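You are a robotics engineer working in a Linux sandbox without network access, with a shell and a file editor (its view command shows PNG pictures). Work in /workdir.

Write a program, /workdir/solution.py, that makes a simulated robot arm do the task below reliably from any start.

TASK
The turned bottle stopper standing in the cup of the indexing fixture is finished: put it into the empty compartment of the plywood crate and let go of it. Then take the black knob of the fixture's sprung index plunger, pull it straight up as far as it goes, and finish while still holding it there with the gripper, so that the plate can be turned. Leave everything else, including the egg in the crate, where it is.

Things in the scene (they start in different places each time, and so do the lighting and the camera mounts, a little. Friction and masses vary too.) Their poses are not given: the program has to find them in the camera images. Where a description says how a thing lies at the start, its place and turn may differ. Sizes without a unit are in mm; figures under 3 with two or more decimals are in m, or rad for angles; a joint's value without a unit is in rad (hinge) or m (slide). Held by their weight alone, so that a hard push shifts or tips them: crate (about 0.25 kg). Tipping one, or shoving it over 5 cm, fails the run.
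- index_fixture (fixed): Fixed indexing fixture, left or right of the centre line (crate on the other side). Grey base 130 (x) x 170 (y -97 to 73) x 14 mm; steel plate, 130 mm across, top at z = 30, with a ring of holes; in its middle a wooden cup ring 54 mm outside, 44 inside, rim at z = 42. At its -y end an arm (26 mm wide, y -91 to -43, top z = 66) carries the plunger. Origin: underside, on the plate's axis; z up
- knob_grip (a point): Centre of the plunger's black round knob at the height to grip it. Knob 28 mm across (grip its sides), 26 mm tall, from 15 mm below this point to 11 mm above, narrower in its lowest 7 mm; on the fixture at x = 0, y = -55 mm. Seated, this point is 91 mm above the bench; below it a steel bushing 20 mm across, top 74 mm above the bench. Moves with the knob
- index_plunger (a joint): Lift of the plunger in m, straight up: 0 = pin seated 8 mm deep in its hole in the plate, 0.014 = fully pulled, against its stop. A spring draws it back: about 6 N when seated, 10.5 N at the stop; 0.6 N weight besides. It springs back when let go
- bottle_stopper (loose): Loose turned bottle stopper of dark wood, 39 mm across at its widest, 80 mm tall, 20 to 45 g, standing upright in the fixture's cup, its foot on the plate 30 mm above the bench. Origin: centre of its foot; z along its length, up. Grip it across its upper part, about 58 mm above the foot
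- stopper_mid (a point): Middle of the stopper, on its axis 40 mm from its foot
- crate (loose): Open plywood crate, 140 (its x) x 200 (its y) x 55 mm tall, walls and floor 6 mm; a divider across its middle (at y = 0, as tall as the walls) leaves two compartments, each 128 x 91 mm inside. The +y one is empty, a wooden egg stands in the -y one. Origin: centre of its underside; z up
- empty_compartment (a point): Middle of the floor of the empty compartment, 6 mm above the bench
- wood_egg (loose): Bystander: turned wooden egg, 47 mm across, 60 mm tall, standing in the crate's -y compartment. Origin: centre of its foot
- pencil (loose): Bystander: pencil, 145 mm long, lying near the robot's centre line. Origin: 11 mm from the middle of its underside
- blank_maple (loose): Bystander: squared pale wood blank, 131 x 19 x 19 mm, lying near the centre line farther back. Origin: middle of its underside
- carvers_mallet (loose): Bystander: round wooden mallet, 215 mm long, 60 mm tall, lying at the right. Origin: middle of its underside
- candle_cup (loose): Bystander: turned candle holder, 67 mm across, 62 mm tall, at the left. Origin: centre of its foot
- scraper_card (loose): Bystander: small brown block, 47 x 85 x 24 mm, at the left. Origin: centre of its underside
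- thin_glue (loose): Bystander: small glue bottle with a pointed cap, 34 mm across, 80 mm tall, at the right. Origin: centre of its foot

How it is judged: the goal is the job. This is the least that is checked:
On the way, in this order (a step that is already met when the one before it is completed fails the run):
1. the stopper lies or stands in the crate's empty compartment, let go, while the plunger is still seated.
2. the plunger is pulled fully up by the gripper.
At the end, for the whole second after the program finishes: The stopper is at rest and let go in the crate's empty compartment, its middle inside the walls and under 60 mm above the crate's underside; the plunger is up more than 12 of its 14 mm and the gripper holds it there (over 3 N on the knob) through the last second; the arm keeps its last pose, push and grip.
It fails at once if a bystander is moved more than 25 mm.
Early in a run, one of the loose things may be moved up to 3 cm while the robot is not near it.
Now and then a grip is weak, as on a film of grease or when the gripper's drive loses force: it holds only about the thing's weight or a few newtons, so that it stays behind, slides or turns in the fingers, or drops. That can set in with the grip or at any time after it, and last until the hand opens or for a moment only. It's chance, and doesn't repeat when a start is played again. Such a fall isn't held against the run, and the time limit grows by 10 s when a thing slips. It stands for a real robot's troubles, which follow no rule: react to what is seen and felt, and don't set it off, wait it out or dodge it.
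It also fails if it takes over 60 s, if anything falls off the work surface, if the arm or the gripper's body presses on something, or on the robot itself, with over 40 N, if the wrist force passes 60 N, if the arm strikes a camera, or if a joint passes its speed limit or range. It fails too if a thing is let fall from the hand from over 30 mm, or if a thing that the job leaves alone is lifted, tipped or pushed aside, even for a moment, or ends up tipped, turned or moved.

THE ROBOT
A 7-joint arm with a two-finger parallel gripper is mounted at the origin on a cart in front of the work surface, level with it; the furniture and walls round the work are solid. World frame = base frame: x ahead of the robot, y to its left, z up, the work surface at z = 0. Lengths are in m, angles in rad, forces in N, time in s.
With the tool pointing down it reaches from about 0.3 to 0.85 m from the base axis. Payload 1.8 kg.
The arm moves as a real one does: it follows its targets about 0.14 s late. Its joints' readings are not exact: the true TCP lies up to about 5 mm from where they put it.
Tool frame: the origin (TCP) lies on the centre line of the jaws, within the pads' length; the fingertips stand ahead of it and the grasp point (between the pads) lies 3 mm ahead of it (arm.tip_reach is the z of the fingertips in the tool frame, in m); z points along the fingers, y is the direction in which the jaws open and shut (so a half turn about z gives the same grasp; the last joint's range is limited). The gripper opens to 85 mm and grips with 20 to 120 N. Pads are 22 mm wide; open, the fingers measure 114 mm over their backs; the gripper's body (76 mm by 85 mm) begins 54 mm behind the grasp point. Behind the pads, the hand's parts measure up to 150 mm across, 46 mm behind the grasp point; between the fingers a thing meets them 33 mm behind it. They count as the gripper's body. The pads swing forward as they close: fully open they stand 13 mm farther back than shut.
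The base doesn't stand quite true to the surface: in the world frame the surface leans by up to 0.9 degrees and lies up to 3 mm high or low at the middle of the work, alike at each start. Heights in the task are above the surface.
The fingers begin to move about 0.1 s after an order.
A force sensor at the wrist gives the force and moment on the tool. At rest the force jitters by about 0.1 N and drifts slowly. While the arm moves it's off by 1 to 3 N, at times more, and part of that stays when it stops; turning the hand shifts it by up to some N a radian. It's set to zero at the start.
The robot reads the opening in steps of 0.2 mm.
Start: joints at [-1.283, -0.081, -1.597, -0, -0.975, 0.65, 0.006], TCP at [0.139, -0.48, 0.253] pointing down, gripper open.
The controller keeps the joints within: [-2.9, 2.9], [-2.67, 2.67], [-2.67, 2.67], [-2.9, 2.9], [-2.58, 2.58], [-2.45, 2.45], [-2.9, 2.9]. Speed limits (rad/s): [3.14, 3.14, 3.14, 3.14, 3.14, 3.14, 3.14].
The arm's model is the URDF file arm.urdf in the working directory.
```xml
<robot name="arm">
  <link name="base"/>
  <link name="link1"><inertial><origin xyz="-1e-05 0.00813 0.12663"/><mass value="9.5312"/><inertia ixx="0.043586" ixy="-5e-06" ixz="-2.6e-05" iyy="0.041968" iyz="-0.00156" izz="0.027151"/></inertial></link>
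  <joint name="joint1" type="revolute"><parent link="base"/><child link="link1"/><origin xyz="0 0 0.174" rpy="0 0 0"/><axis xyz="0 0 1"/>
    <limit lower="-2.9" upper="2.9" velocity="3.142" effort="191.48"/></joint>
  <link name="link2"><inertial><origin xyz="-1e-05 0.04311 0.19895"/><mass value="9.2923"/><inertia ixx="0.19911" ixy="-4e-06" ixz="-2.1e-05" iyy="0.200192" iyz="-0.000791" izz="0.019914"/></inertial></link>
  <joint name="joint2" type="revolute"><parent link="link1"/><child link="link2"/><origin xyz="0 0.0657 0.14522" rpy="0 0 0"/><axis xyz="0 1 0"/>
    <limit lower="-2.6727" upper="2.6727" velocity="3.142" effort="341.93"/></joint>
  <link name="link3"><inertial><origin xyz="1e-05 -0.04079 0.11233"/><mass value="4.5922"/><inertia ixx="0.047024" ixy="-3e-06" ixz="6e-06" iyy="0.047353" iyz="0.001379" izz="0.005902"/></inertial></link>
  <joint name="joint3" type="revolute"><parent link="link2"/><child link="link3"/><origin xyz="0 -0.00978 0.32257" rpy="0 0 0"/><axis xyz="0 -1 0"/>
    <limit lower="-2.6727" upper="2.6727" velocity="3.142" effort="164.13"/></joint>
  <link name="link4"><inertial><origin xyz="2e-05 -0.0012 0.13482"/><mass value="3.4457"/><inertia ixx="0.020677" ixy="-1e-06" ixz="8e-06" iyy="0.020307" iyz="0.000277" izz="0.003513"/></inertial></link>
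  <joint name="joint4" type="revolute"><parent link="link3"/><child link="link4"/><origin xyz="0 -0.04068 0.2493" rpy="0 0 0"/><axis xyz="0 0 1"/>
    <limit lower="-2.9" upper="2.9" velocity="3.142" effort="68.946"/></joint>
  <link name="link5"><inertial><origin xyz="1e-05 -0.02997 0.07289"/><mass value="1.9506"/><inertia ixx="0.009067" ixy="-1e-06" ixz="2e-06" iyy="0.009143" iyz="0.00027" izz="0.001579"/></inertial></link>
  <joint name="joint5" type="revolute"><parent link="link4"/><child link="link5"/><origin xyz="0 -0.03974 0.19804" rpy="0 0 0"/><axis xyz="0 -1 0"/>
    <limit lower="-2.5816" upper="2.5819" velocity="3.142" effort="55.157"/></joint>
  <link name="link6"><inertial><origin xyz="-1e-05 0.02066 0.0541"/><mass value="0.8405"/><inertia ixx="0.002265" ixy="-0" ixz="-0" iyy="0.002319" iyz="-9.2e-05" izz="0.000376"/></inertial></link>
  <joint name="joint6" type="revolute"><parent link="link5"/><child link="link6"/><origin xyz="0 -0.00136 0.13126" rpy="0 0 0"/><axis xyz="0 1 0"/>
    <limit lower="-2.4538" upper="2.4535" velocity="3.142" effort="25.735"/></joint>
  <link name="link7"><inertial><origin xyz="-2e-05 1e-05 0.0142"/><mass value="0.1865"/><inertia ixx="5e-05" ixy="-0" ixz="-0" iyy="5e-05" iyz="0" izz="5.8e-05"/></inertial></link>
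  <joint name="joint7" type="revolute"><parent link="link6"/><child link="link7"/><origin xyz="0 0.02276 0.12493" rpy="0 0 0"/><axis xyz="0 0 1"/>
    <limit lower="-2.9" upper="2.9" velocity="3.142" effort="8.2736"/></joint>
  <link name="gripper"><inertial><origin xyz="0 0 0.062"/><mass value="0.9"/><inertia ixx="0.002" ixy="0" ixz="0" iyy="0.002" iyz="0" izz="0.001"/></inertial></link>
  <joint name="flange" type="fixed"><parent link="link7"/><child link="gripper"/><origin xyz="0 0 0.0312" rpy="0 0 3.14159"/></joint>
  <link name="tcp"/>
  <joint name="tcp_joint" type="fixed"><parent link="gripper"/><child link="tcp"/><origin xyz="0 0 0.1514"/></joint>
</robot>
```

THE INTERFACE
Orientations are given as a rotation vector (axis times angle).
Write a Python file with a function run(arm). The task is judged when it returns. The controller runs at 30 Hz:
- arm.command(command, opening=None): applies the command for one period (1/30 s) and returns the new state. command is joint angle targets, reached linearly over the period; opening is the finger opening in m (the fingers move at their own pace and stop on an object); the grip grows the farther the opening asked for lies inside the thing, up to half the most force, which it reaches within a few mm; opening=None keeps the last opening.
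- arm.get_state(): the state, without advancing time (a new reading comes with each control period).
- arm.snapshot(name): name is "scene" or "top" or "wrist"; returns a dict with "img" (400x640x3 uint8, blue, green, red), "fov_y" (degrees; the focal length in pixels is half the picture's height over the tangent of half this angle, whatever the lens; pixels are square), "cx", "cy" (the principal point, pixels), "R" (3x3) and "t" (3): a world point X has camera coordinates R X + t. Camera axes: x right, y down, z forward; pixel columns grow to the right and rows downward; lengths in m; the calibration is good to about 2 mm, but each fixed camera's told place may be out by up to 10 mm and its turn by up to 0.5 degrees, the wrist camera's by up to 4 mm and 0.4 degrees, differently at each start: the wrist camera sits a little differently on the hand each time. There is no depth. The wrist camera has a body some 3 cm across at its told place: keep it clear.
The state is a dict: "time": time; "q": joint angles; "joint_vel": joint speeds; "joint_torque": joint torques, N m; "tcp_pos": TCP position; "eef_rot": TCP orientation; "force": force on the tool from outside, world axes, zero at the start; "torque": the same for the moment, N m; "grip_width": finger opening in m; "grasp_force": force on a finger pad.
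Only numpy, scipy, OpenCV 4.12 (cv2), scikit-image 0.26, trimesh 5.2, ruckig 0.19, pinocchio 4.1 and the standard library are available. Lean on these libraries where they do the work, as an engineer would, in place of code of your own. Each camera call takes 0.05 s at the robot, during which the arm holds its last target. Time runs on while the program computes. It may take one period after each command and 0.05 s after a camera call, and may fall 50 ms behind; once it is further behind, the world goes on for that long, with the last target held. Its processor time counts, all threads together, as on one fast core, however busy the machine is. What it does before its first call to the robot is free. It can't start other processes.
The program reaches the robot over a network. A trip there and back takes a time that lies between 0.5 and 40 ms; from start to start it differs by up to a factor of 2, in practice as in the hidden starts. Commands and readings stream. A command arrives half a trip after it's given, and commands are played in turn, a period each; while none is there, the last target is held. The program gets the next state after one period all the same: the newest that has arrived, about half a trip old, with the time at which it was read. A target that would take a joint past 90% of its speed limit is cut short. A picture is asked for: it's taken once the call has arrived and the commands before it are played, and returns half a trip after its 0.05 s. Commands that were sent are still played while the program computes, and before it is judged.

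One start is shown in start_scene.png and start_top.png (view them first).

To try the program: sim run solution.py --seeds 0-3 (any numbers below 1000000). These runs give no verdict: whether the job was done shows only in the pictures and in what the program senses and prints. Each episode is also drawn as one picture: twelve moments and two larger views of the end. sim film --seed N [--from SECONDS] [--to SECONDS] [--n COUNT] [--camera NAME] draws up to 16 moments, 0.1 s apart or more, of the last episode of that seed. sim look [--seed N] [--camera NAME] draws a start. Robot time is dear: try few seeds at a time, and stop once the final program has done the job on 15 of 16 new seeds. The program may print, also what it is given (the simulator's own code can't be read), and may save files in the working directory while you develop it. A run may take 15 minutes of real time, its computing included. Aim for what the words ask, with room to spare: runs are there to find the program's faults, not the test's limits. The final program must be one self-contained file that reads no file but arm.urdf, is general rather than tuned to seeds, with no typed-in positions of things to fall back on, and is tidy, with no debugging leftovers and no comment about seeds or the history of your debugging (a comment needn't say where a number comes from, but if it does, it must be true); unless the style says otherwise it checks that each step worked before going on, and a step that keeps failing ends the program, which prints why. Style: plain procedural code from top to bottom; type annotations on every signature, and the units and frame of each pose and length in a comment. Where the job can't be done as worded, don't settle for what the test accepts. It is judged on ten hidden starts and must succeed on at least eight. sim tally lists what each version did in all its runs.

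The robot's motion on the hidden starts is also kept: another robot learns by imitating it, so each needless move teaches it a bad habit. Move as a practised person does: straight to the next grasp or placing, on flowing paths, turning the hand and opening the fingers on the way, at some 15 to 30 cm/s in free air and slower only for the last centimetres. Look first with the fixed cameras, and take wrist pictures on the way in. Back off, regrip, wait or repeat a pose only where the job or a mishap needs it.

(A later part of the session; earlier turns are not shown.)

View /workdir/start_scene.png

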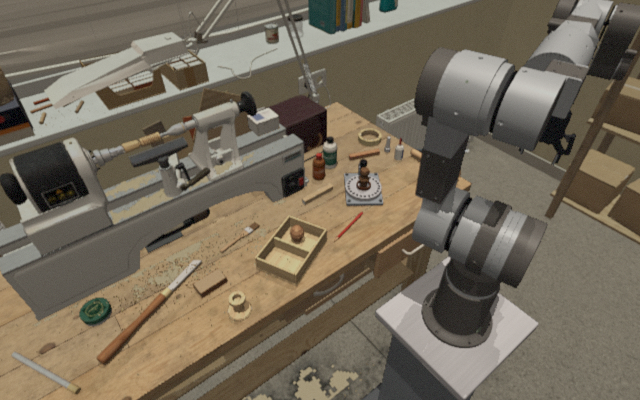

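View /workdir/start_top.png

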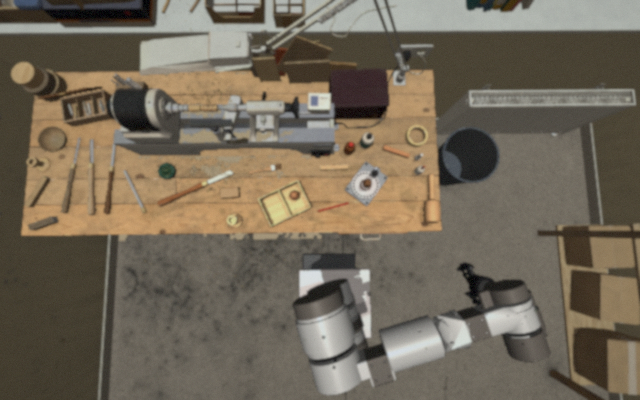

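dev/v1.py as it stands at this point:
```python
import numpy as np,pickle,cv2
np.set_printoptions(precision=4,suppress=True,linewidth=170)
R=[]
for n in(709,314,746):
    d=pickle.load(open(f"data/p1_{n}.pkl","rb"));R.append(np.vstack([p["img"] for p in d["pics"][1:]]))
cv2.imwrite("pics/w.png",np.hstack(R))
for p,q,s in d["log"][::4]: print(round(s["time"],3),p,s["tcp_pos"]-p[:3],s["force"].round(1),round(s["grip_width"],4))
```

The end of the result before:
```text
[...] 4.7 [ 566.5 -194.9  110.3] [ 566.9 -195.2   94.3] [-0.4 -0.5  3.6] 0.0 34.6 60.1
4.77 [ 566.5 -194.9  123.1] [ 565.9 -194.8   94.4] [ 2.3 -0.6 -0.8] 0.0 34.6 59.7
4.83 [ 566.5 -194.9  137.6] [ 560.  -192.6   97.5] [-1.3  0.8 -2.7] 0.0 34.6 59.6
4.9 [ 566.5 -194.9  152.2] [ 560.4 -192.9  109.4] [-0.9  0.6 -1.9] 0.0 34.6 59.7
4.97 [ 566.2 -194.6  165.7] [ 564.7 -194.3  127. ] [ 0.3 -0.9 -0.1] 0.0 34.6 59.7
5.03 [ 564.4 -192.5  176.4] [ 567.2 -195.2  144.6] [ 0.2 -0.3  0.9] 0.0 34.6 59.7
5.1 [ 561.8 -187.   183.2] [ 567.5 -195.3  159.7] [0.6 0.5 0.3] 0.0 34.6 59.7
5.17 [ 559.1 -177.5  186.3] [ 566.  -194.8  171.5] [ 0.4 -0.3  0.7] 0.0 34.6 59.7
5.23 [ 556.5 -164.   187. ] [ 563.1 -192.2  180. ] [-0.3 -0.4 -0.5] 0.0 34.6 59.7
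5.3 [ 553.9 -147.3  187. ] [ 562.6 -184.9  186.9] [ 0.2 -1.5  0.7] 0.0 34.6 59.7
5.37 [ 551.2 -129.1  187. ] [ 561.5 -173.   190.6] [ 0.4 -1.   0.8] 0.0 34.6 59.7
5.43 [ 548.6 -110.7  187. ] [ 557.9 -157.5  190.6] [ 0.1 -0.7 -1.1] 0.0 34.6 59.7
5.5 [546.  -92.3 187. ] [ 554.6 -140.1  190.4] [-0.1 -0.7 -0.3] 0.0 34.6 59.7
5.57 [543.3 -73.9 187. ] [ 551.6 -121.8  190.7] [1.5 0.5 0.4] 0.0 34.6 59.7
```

```bash
cd /workdir; python3 - <<'E'
import ast,re
s=open("solution.py").read();t=ast.parse(s)
names=[n.name for n in t.body if isinstance(n,ast.FunctionDef)]+re.findall(r"\b[A-Z][A-Z_]{2,}\b",s)
print("unused",{n for n in names if len(re.findall(r"\b%s\b"%n,s))<2})
for n in ast.walk(t):
    if isinstance(n,ast.FunctionDef):
        if n.returns is None or any(a.annotation is None for a in n.args.args): print("annot",n.name)
        used={x.id for x in ast.walk(n) if isinstance(x,ast.Name)}
        if [a.arg for a in n.args.args if a.arg not in used]: print("arg",n.name)
print(max(map(len,s.splitlines())),len(s.splitlines()))
E
md5sum solution.py; sim run solution.py --seeds 300-307 | grep -v -e printed: -e drawn; sim run solution.py --seeds 308-315 | grep -v -e printed: -e drawn
```

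```text
unused {'MORPH_BLACKHAT', 'run', 'LOCAL_WORLD_ALIGNED', 'INTER_LINEAR', 'TM_CCORR', 'MORPH_OPEN', 'BORDER_CONSTANT'}
116 876
d7985b5dcd4ac0caa809466439ac9219  solution.py
seed 300: ran (14.18 s, 0.22 s of it while the program computed)
  peaks (forces smoothed over 0.04 s; joint_speed as a share of its limit): {'wrist_N': 20.63, 'joint_speed': 0.22}
    done: the stopper is in the crate and the plunger is held against its stop
seed 301: ran (13.25 s, 0.21 s of it while the program computed)
  peaks (forces smoothed over 0.04 s; joint_speed as a share of its limit): {'wrist_N': 22.56, 'joint_speed': 0.27}
    done: the stopper is in the crate and the plunger is held against its stop
seed 302: ran (13.77 s, 0.12 s of it while the program computed)
  peaks (forces smoothed over 0.04 s; joint_speed as a share of its limit): {'wrist_N': 22.37, 'joint_speed': 0.2}
    done: the stopper is in the crate and the plunger is held against its stop
seed 303: ran (14.24 s, 0.31 s of it while the program computed)
  peaks (forces smoothed over 0.04 s; joint_speed as a share of its limit): {'wrist_N': 23.62, 'joint_speed': 0.27}
    done: the stopper is in the crate and the plunger is held against its stop
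seed 304: ran (14.69 s, 0.21 s of it while the program computed)
  peaks (forces smoothed over 0.04 s; joint_speed as a share of its limit): {'wrist_N': 20.2, 'joint_speed': 0.23}
    done: the stopper is in the crate and the plunger is held against its stop
seed 305: ran (14.47 s, 0.17 s of it while the program computed)
  peaks (forces smoothed over 0.04 s; joint_speed as a share of its limit): {'wrist_N': 22.16, 'joint_speed': 0.24}
    done: the stopper is in the crate and the plunger is held against its stop
seed 306: ran (14.46 s, 0.17 s of it while the program computed)
  peaks (forces smoothed over 0.04 s; joint_speed as a share of its limit): {'wrist_N': 21.54, 'joint_speed': 0.3}
    no firm grip on the stopper; opening the hand to take it again
    done: the stopper is in the crate and the plunger is held against its stop
seed 307: ran (15.16 s, 0.19 s of it while the program computed)
  peaks (forces smoothed over 0.04 s; joint_speed as a share of its limit): {'wrist_N': 20.52, 'joint_speed': 0.28}
    done: the stopper is in the crate and the plunger is held against its stop
8 run
seed 308: ran (15.24 s, 0.21 s of it while the program computed)
  peaks (forces smoothed over 0.04 s; joint_speed as a share of its limit): {'wrist_N': 21.34, 'joint_speed': 0.18}
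    done: the stopper is in the crate and the plunger is held against its stop
seed 309: ran (14.9 s, 0.23 s of it while the program computed)
  peaks (forces smoothed over 0.04 s; joint_speed as a share of its limit): {'wrist_N': 20.0, 'joint_speed': 0.27}
    done: the stopper is in the crate and the plunger is held against its stop
seed 310: ran (13.62 s, 0.23 s of it while the program computed)
  peaks (forces smoothed over 0.04 s; joint_speed as a share of its limit): {'wrist_N': 19.04, 'joint_speed': 0.25}
    done: the stopper is in the crate and the plunger is held against its stop
seed 311: ran (13.61 s, 0.16 s of it while the program computed)
  peaks (forces smoothed over 0.04 s; joint_speed as a share of its limit): {'wrist_N': 21.37, 'joint_speed': 0.25}
    done: the stopper is in the crate and the plunger is held against its stop
seed 312: ran (15.32 s, 0.16 s of it while the program computed)
  peaks (forces smoothed over 0.04 s; joint_speed as a share of its limit): {'wrist_N': 20.42, 'joint_speed': 0.3}
    done: the stopper is in the crate and the plunger is held against its stop
seed 313: ran (13.58 s, 0.21 s of it while the program computed)
  peaks (forces smoothed over 0.04 s; joint_speed as a share of its limit): {'wrist_N': 20.86, 'joint_speed': 0.26}
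    done: the stopper is in the crate and the plunger is held against its stop
seed 314: ran (14.49 s, 0.23 s of it while the program computed)
  peaks (forces smoothed over 0.04 s; joint_speed as a share of its limit): {'wrist_N': 20.64, 'joint_speed': 0.24}
    done: the stopper is in the crate and the plunger is held against its stop
seed 315: ran (14.52 s, 0.23 s of it while the program computed)
  peaks (forces smoothed over 0.04 s; joint_speed as a share of its limit): {'wrist_N': 23.98, 'joint_speed': 0.29}
    done: the stopper is in the crate and the plunger is held against its stop
8 run
```

```bash
cd /workdir; python3 - <<'E'
import cv2,glob,numpy as np
T=[]
for s in range(300,316):
    im=cv2.imread(sorted(glob.glob(f"pics/film_*_{s}.png"))[-1])
    a=cv2.resize(im[675+140:675+300,600+200:600+440],None,fx=1.5,fy=1.5,interpolation=cv2.INTER_CUBIC)
    b=cv2.resize(im[675+130:675+400,130:400],(240,240));c=cv2.resize(im[450+60:450+170,900+110:900+240],(284,240),interpolation=cv2.INTER_CUBIC)
    t=np.hstack([b,a,c]);cv2.putText(t,str(s),(4,20),0,.7,(0,255,255),2);T.append(t)
cv2.imwrite("pics/w.png",np.vstack([np.hstack(T[i:i+2]) for i in range(0,16,2)]))
E
sim tally | tail -8; md5sum solution.py
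```

View /workdir/pics/w.png

```text
version 4, dev/logged.py: 16 runs, on seeds 0-4,6-7,200-207; peak wrist force 30 N, highest fall 0 mm, largest shift of a thing to be left alone 0 mm
version 5, dev/fault_mid.py: 2 runs, on seeds 4-5; peak wrist force 19 N, highest fall 80 mm, largest shift of a thing to be left alone 2 mm
version 6, dev/fault_stay.py: 1 runs, on seeds 106; peak wrist force 66 N, highest fall 30 mm, largest shift of a thing to be left alone 0 mm
version 7, dev/fault_knob.py: 1 runs, on seeds 110; peak wrist force 19 N, highest fall 0 mm, largest shift of a thing to be left alone 0 mm
version 8, dev/fault_lift.py: 4 runs, on seeds 103,108,111; peak wrist force 62 N, highest fall 583 mm, largest shift of a thing to be left alone 62 mm
version 9, dev/fault_stay.py: 1 runs, on seeds 106; peak wrist force 22 N, highest fall 0 mm, largest shift of a thing to be left alone 0 mm
version 10, dev/fault_weak.py: 2 runs, on seeds 1,109; peak wrist force 23 N, highest fall 0 mm, largest shift of a thing to be left alone 0 mm
version 11, solution.py as it stands: 16 runs, on seeds 300-315; peak wrist force 24 N, highest fall 0 mm, largest shift of a thing to be left alone 0 mm
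d7985b5dcd4ac0caa809466439ac9219  solution.py
```

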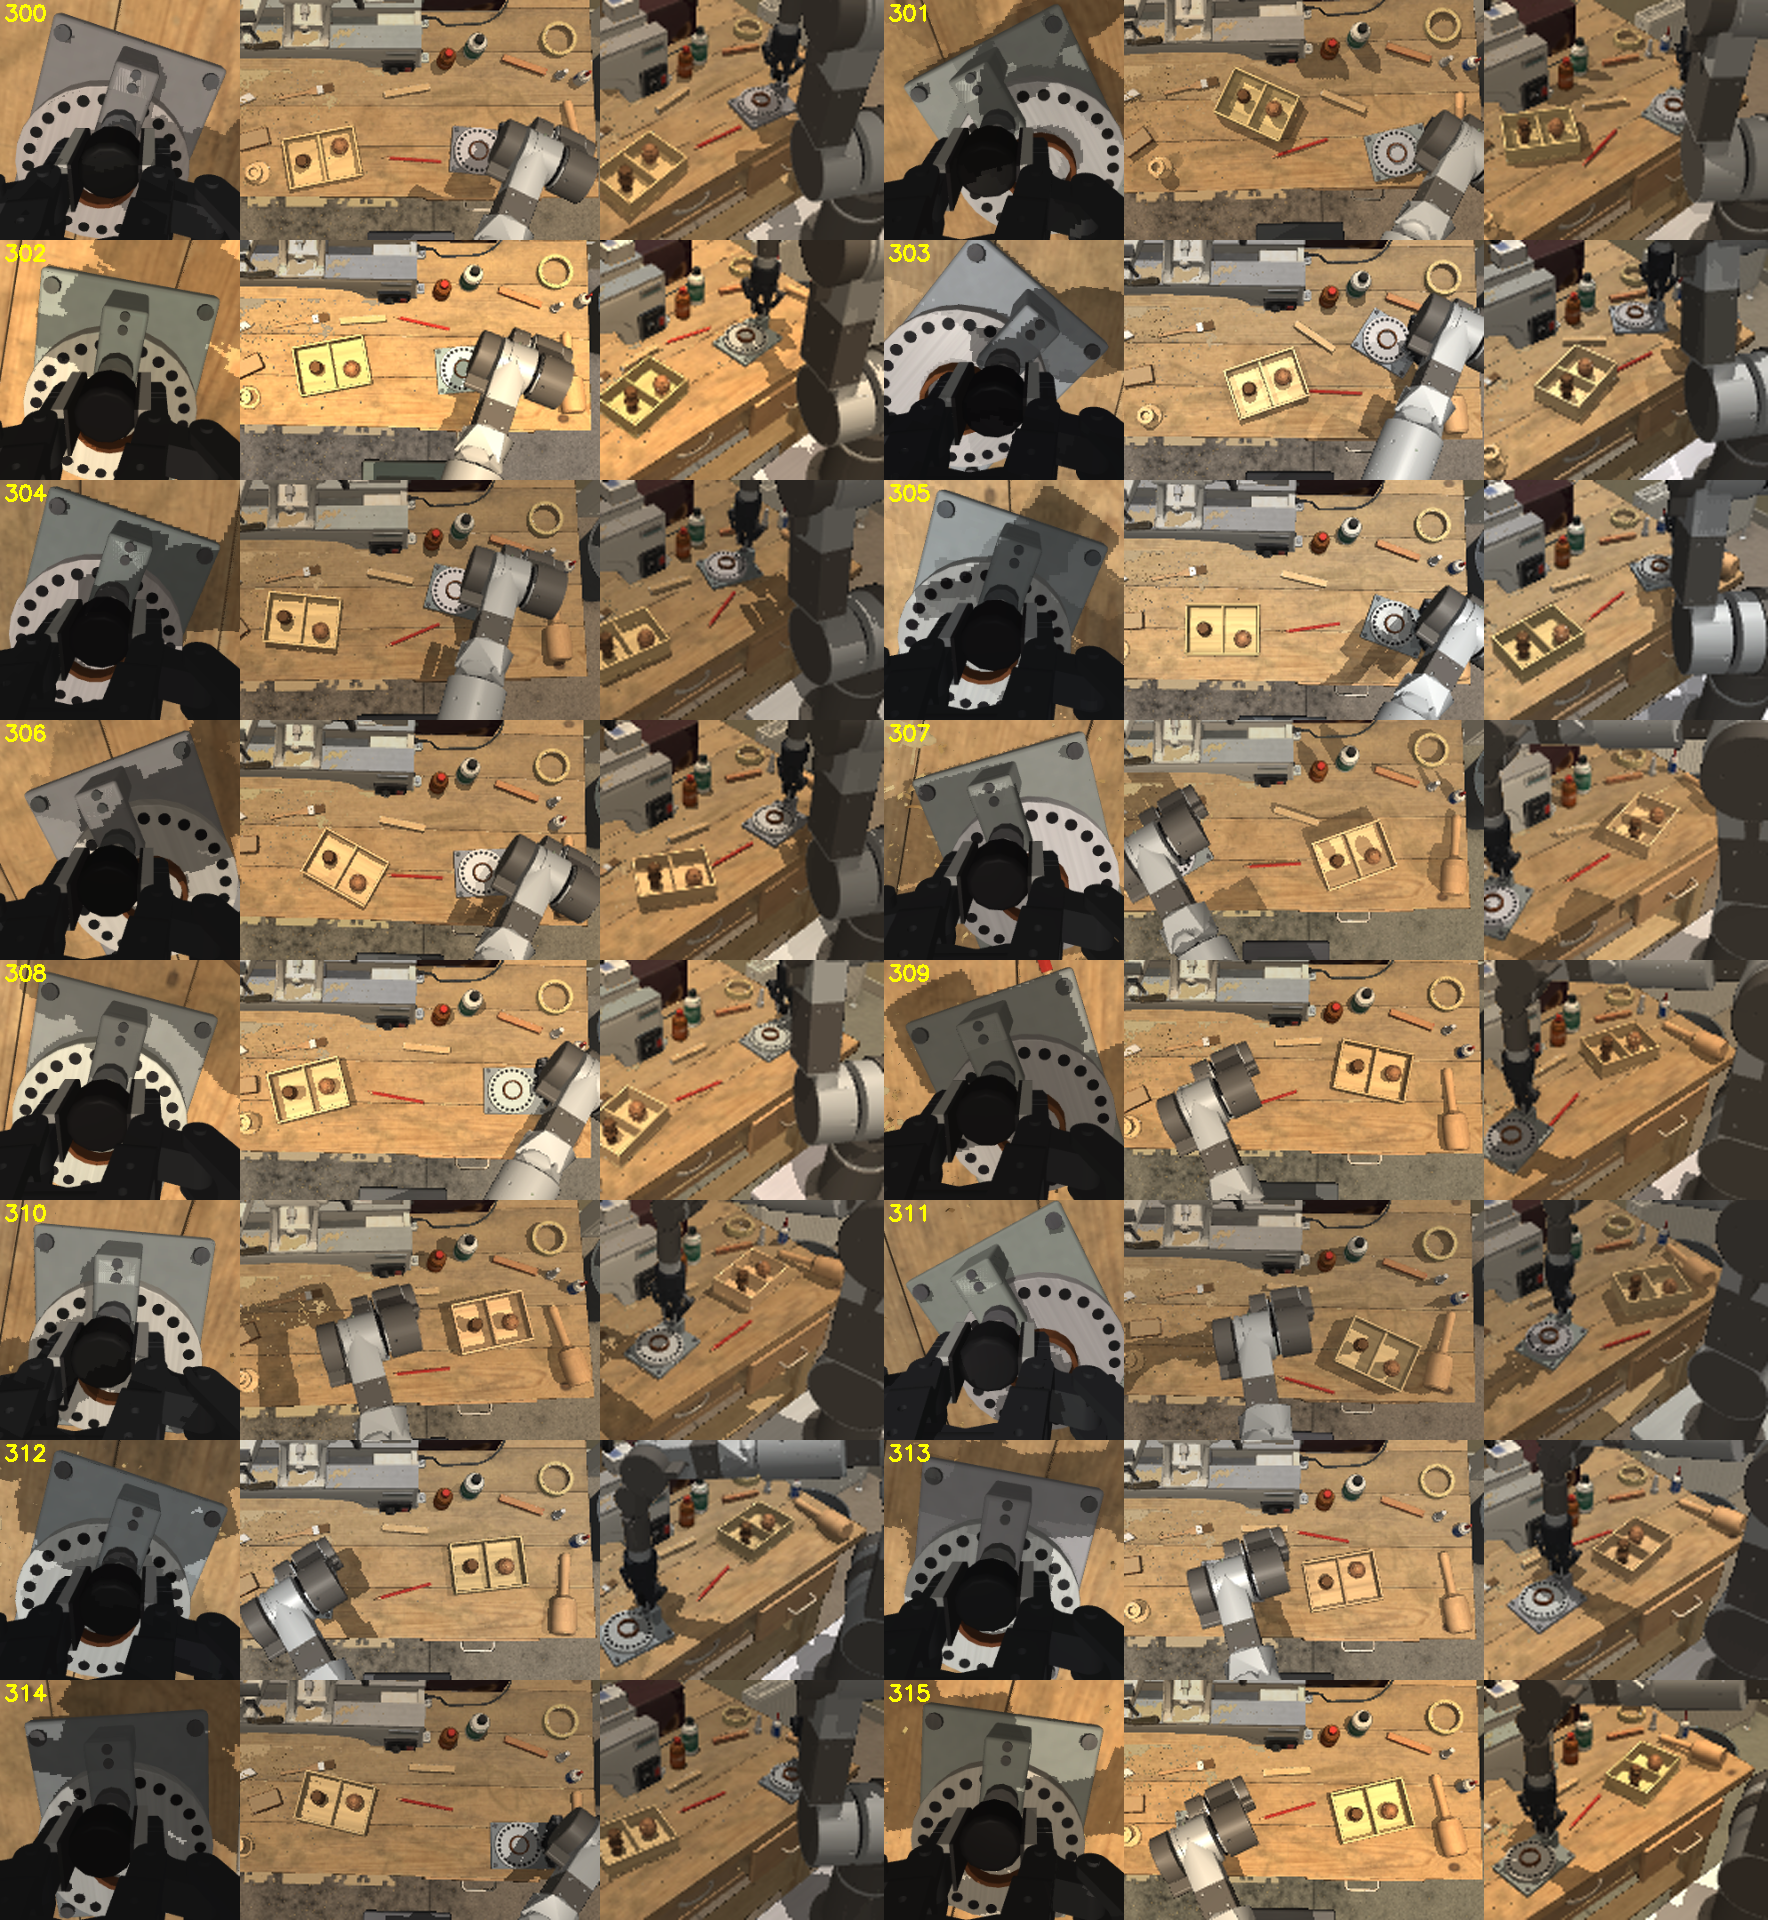

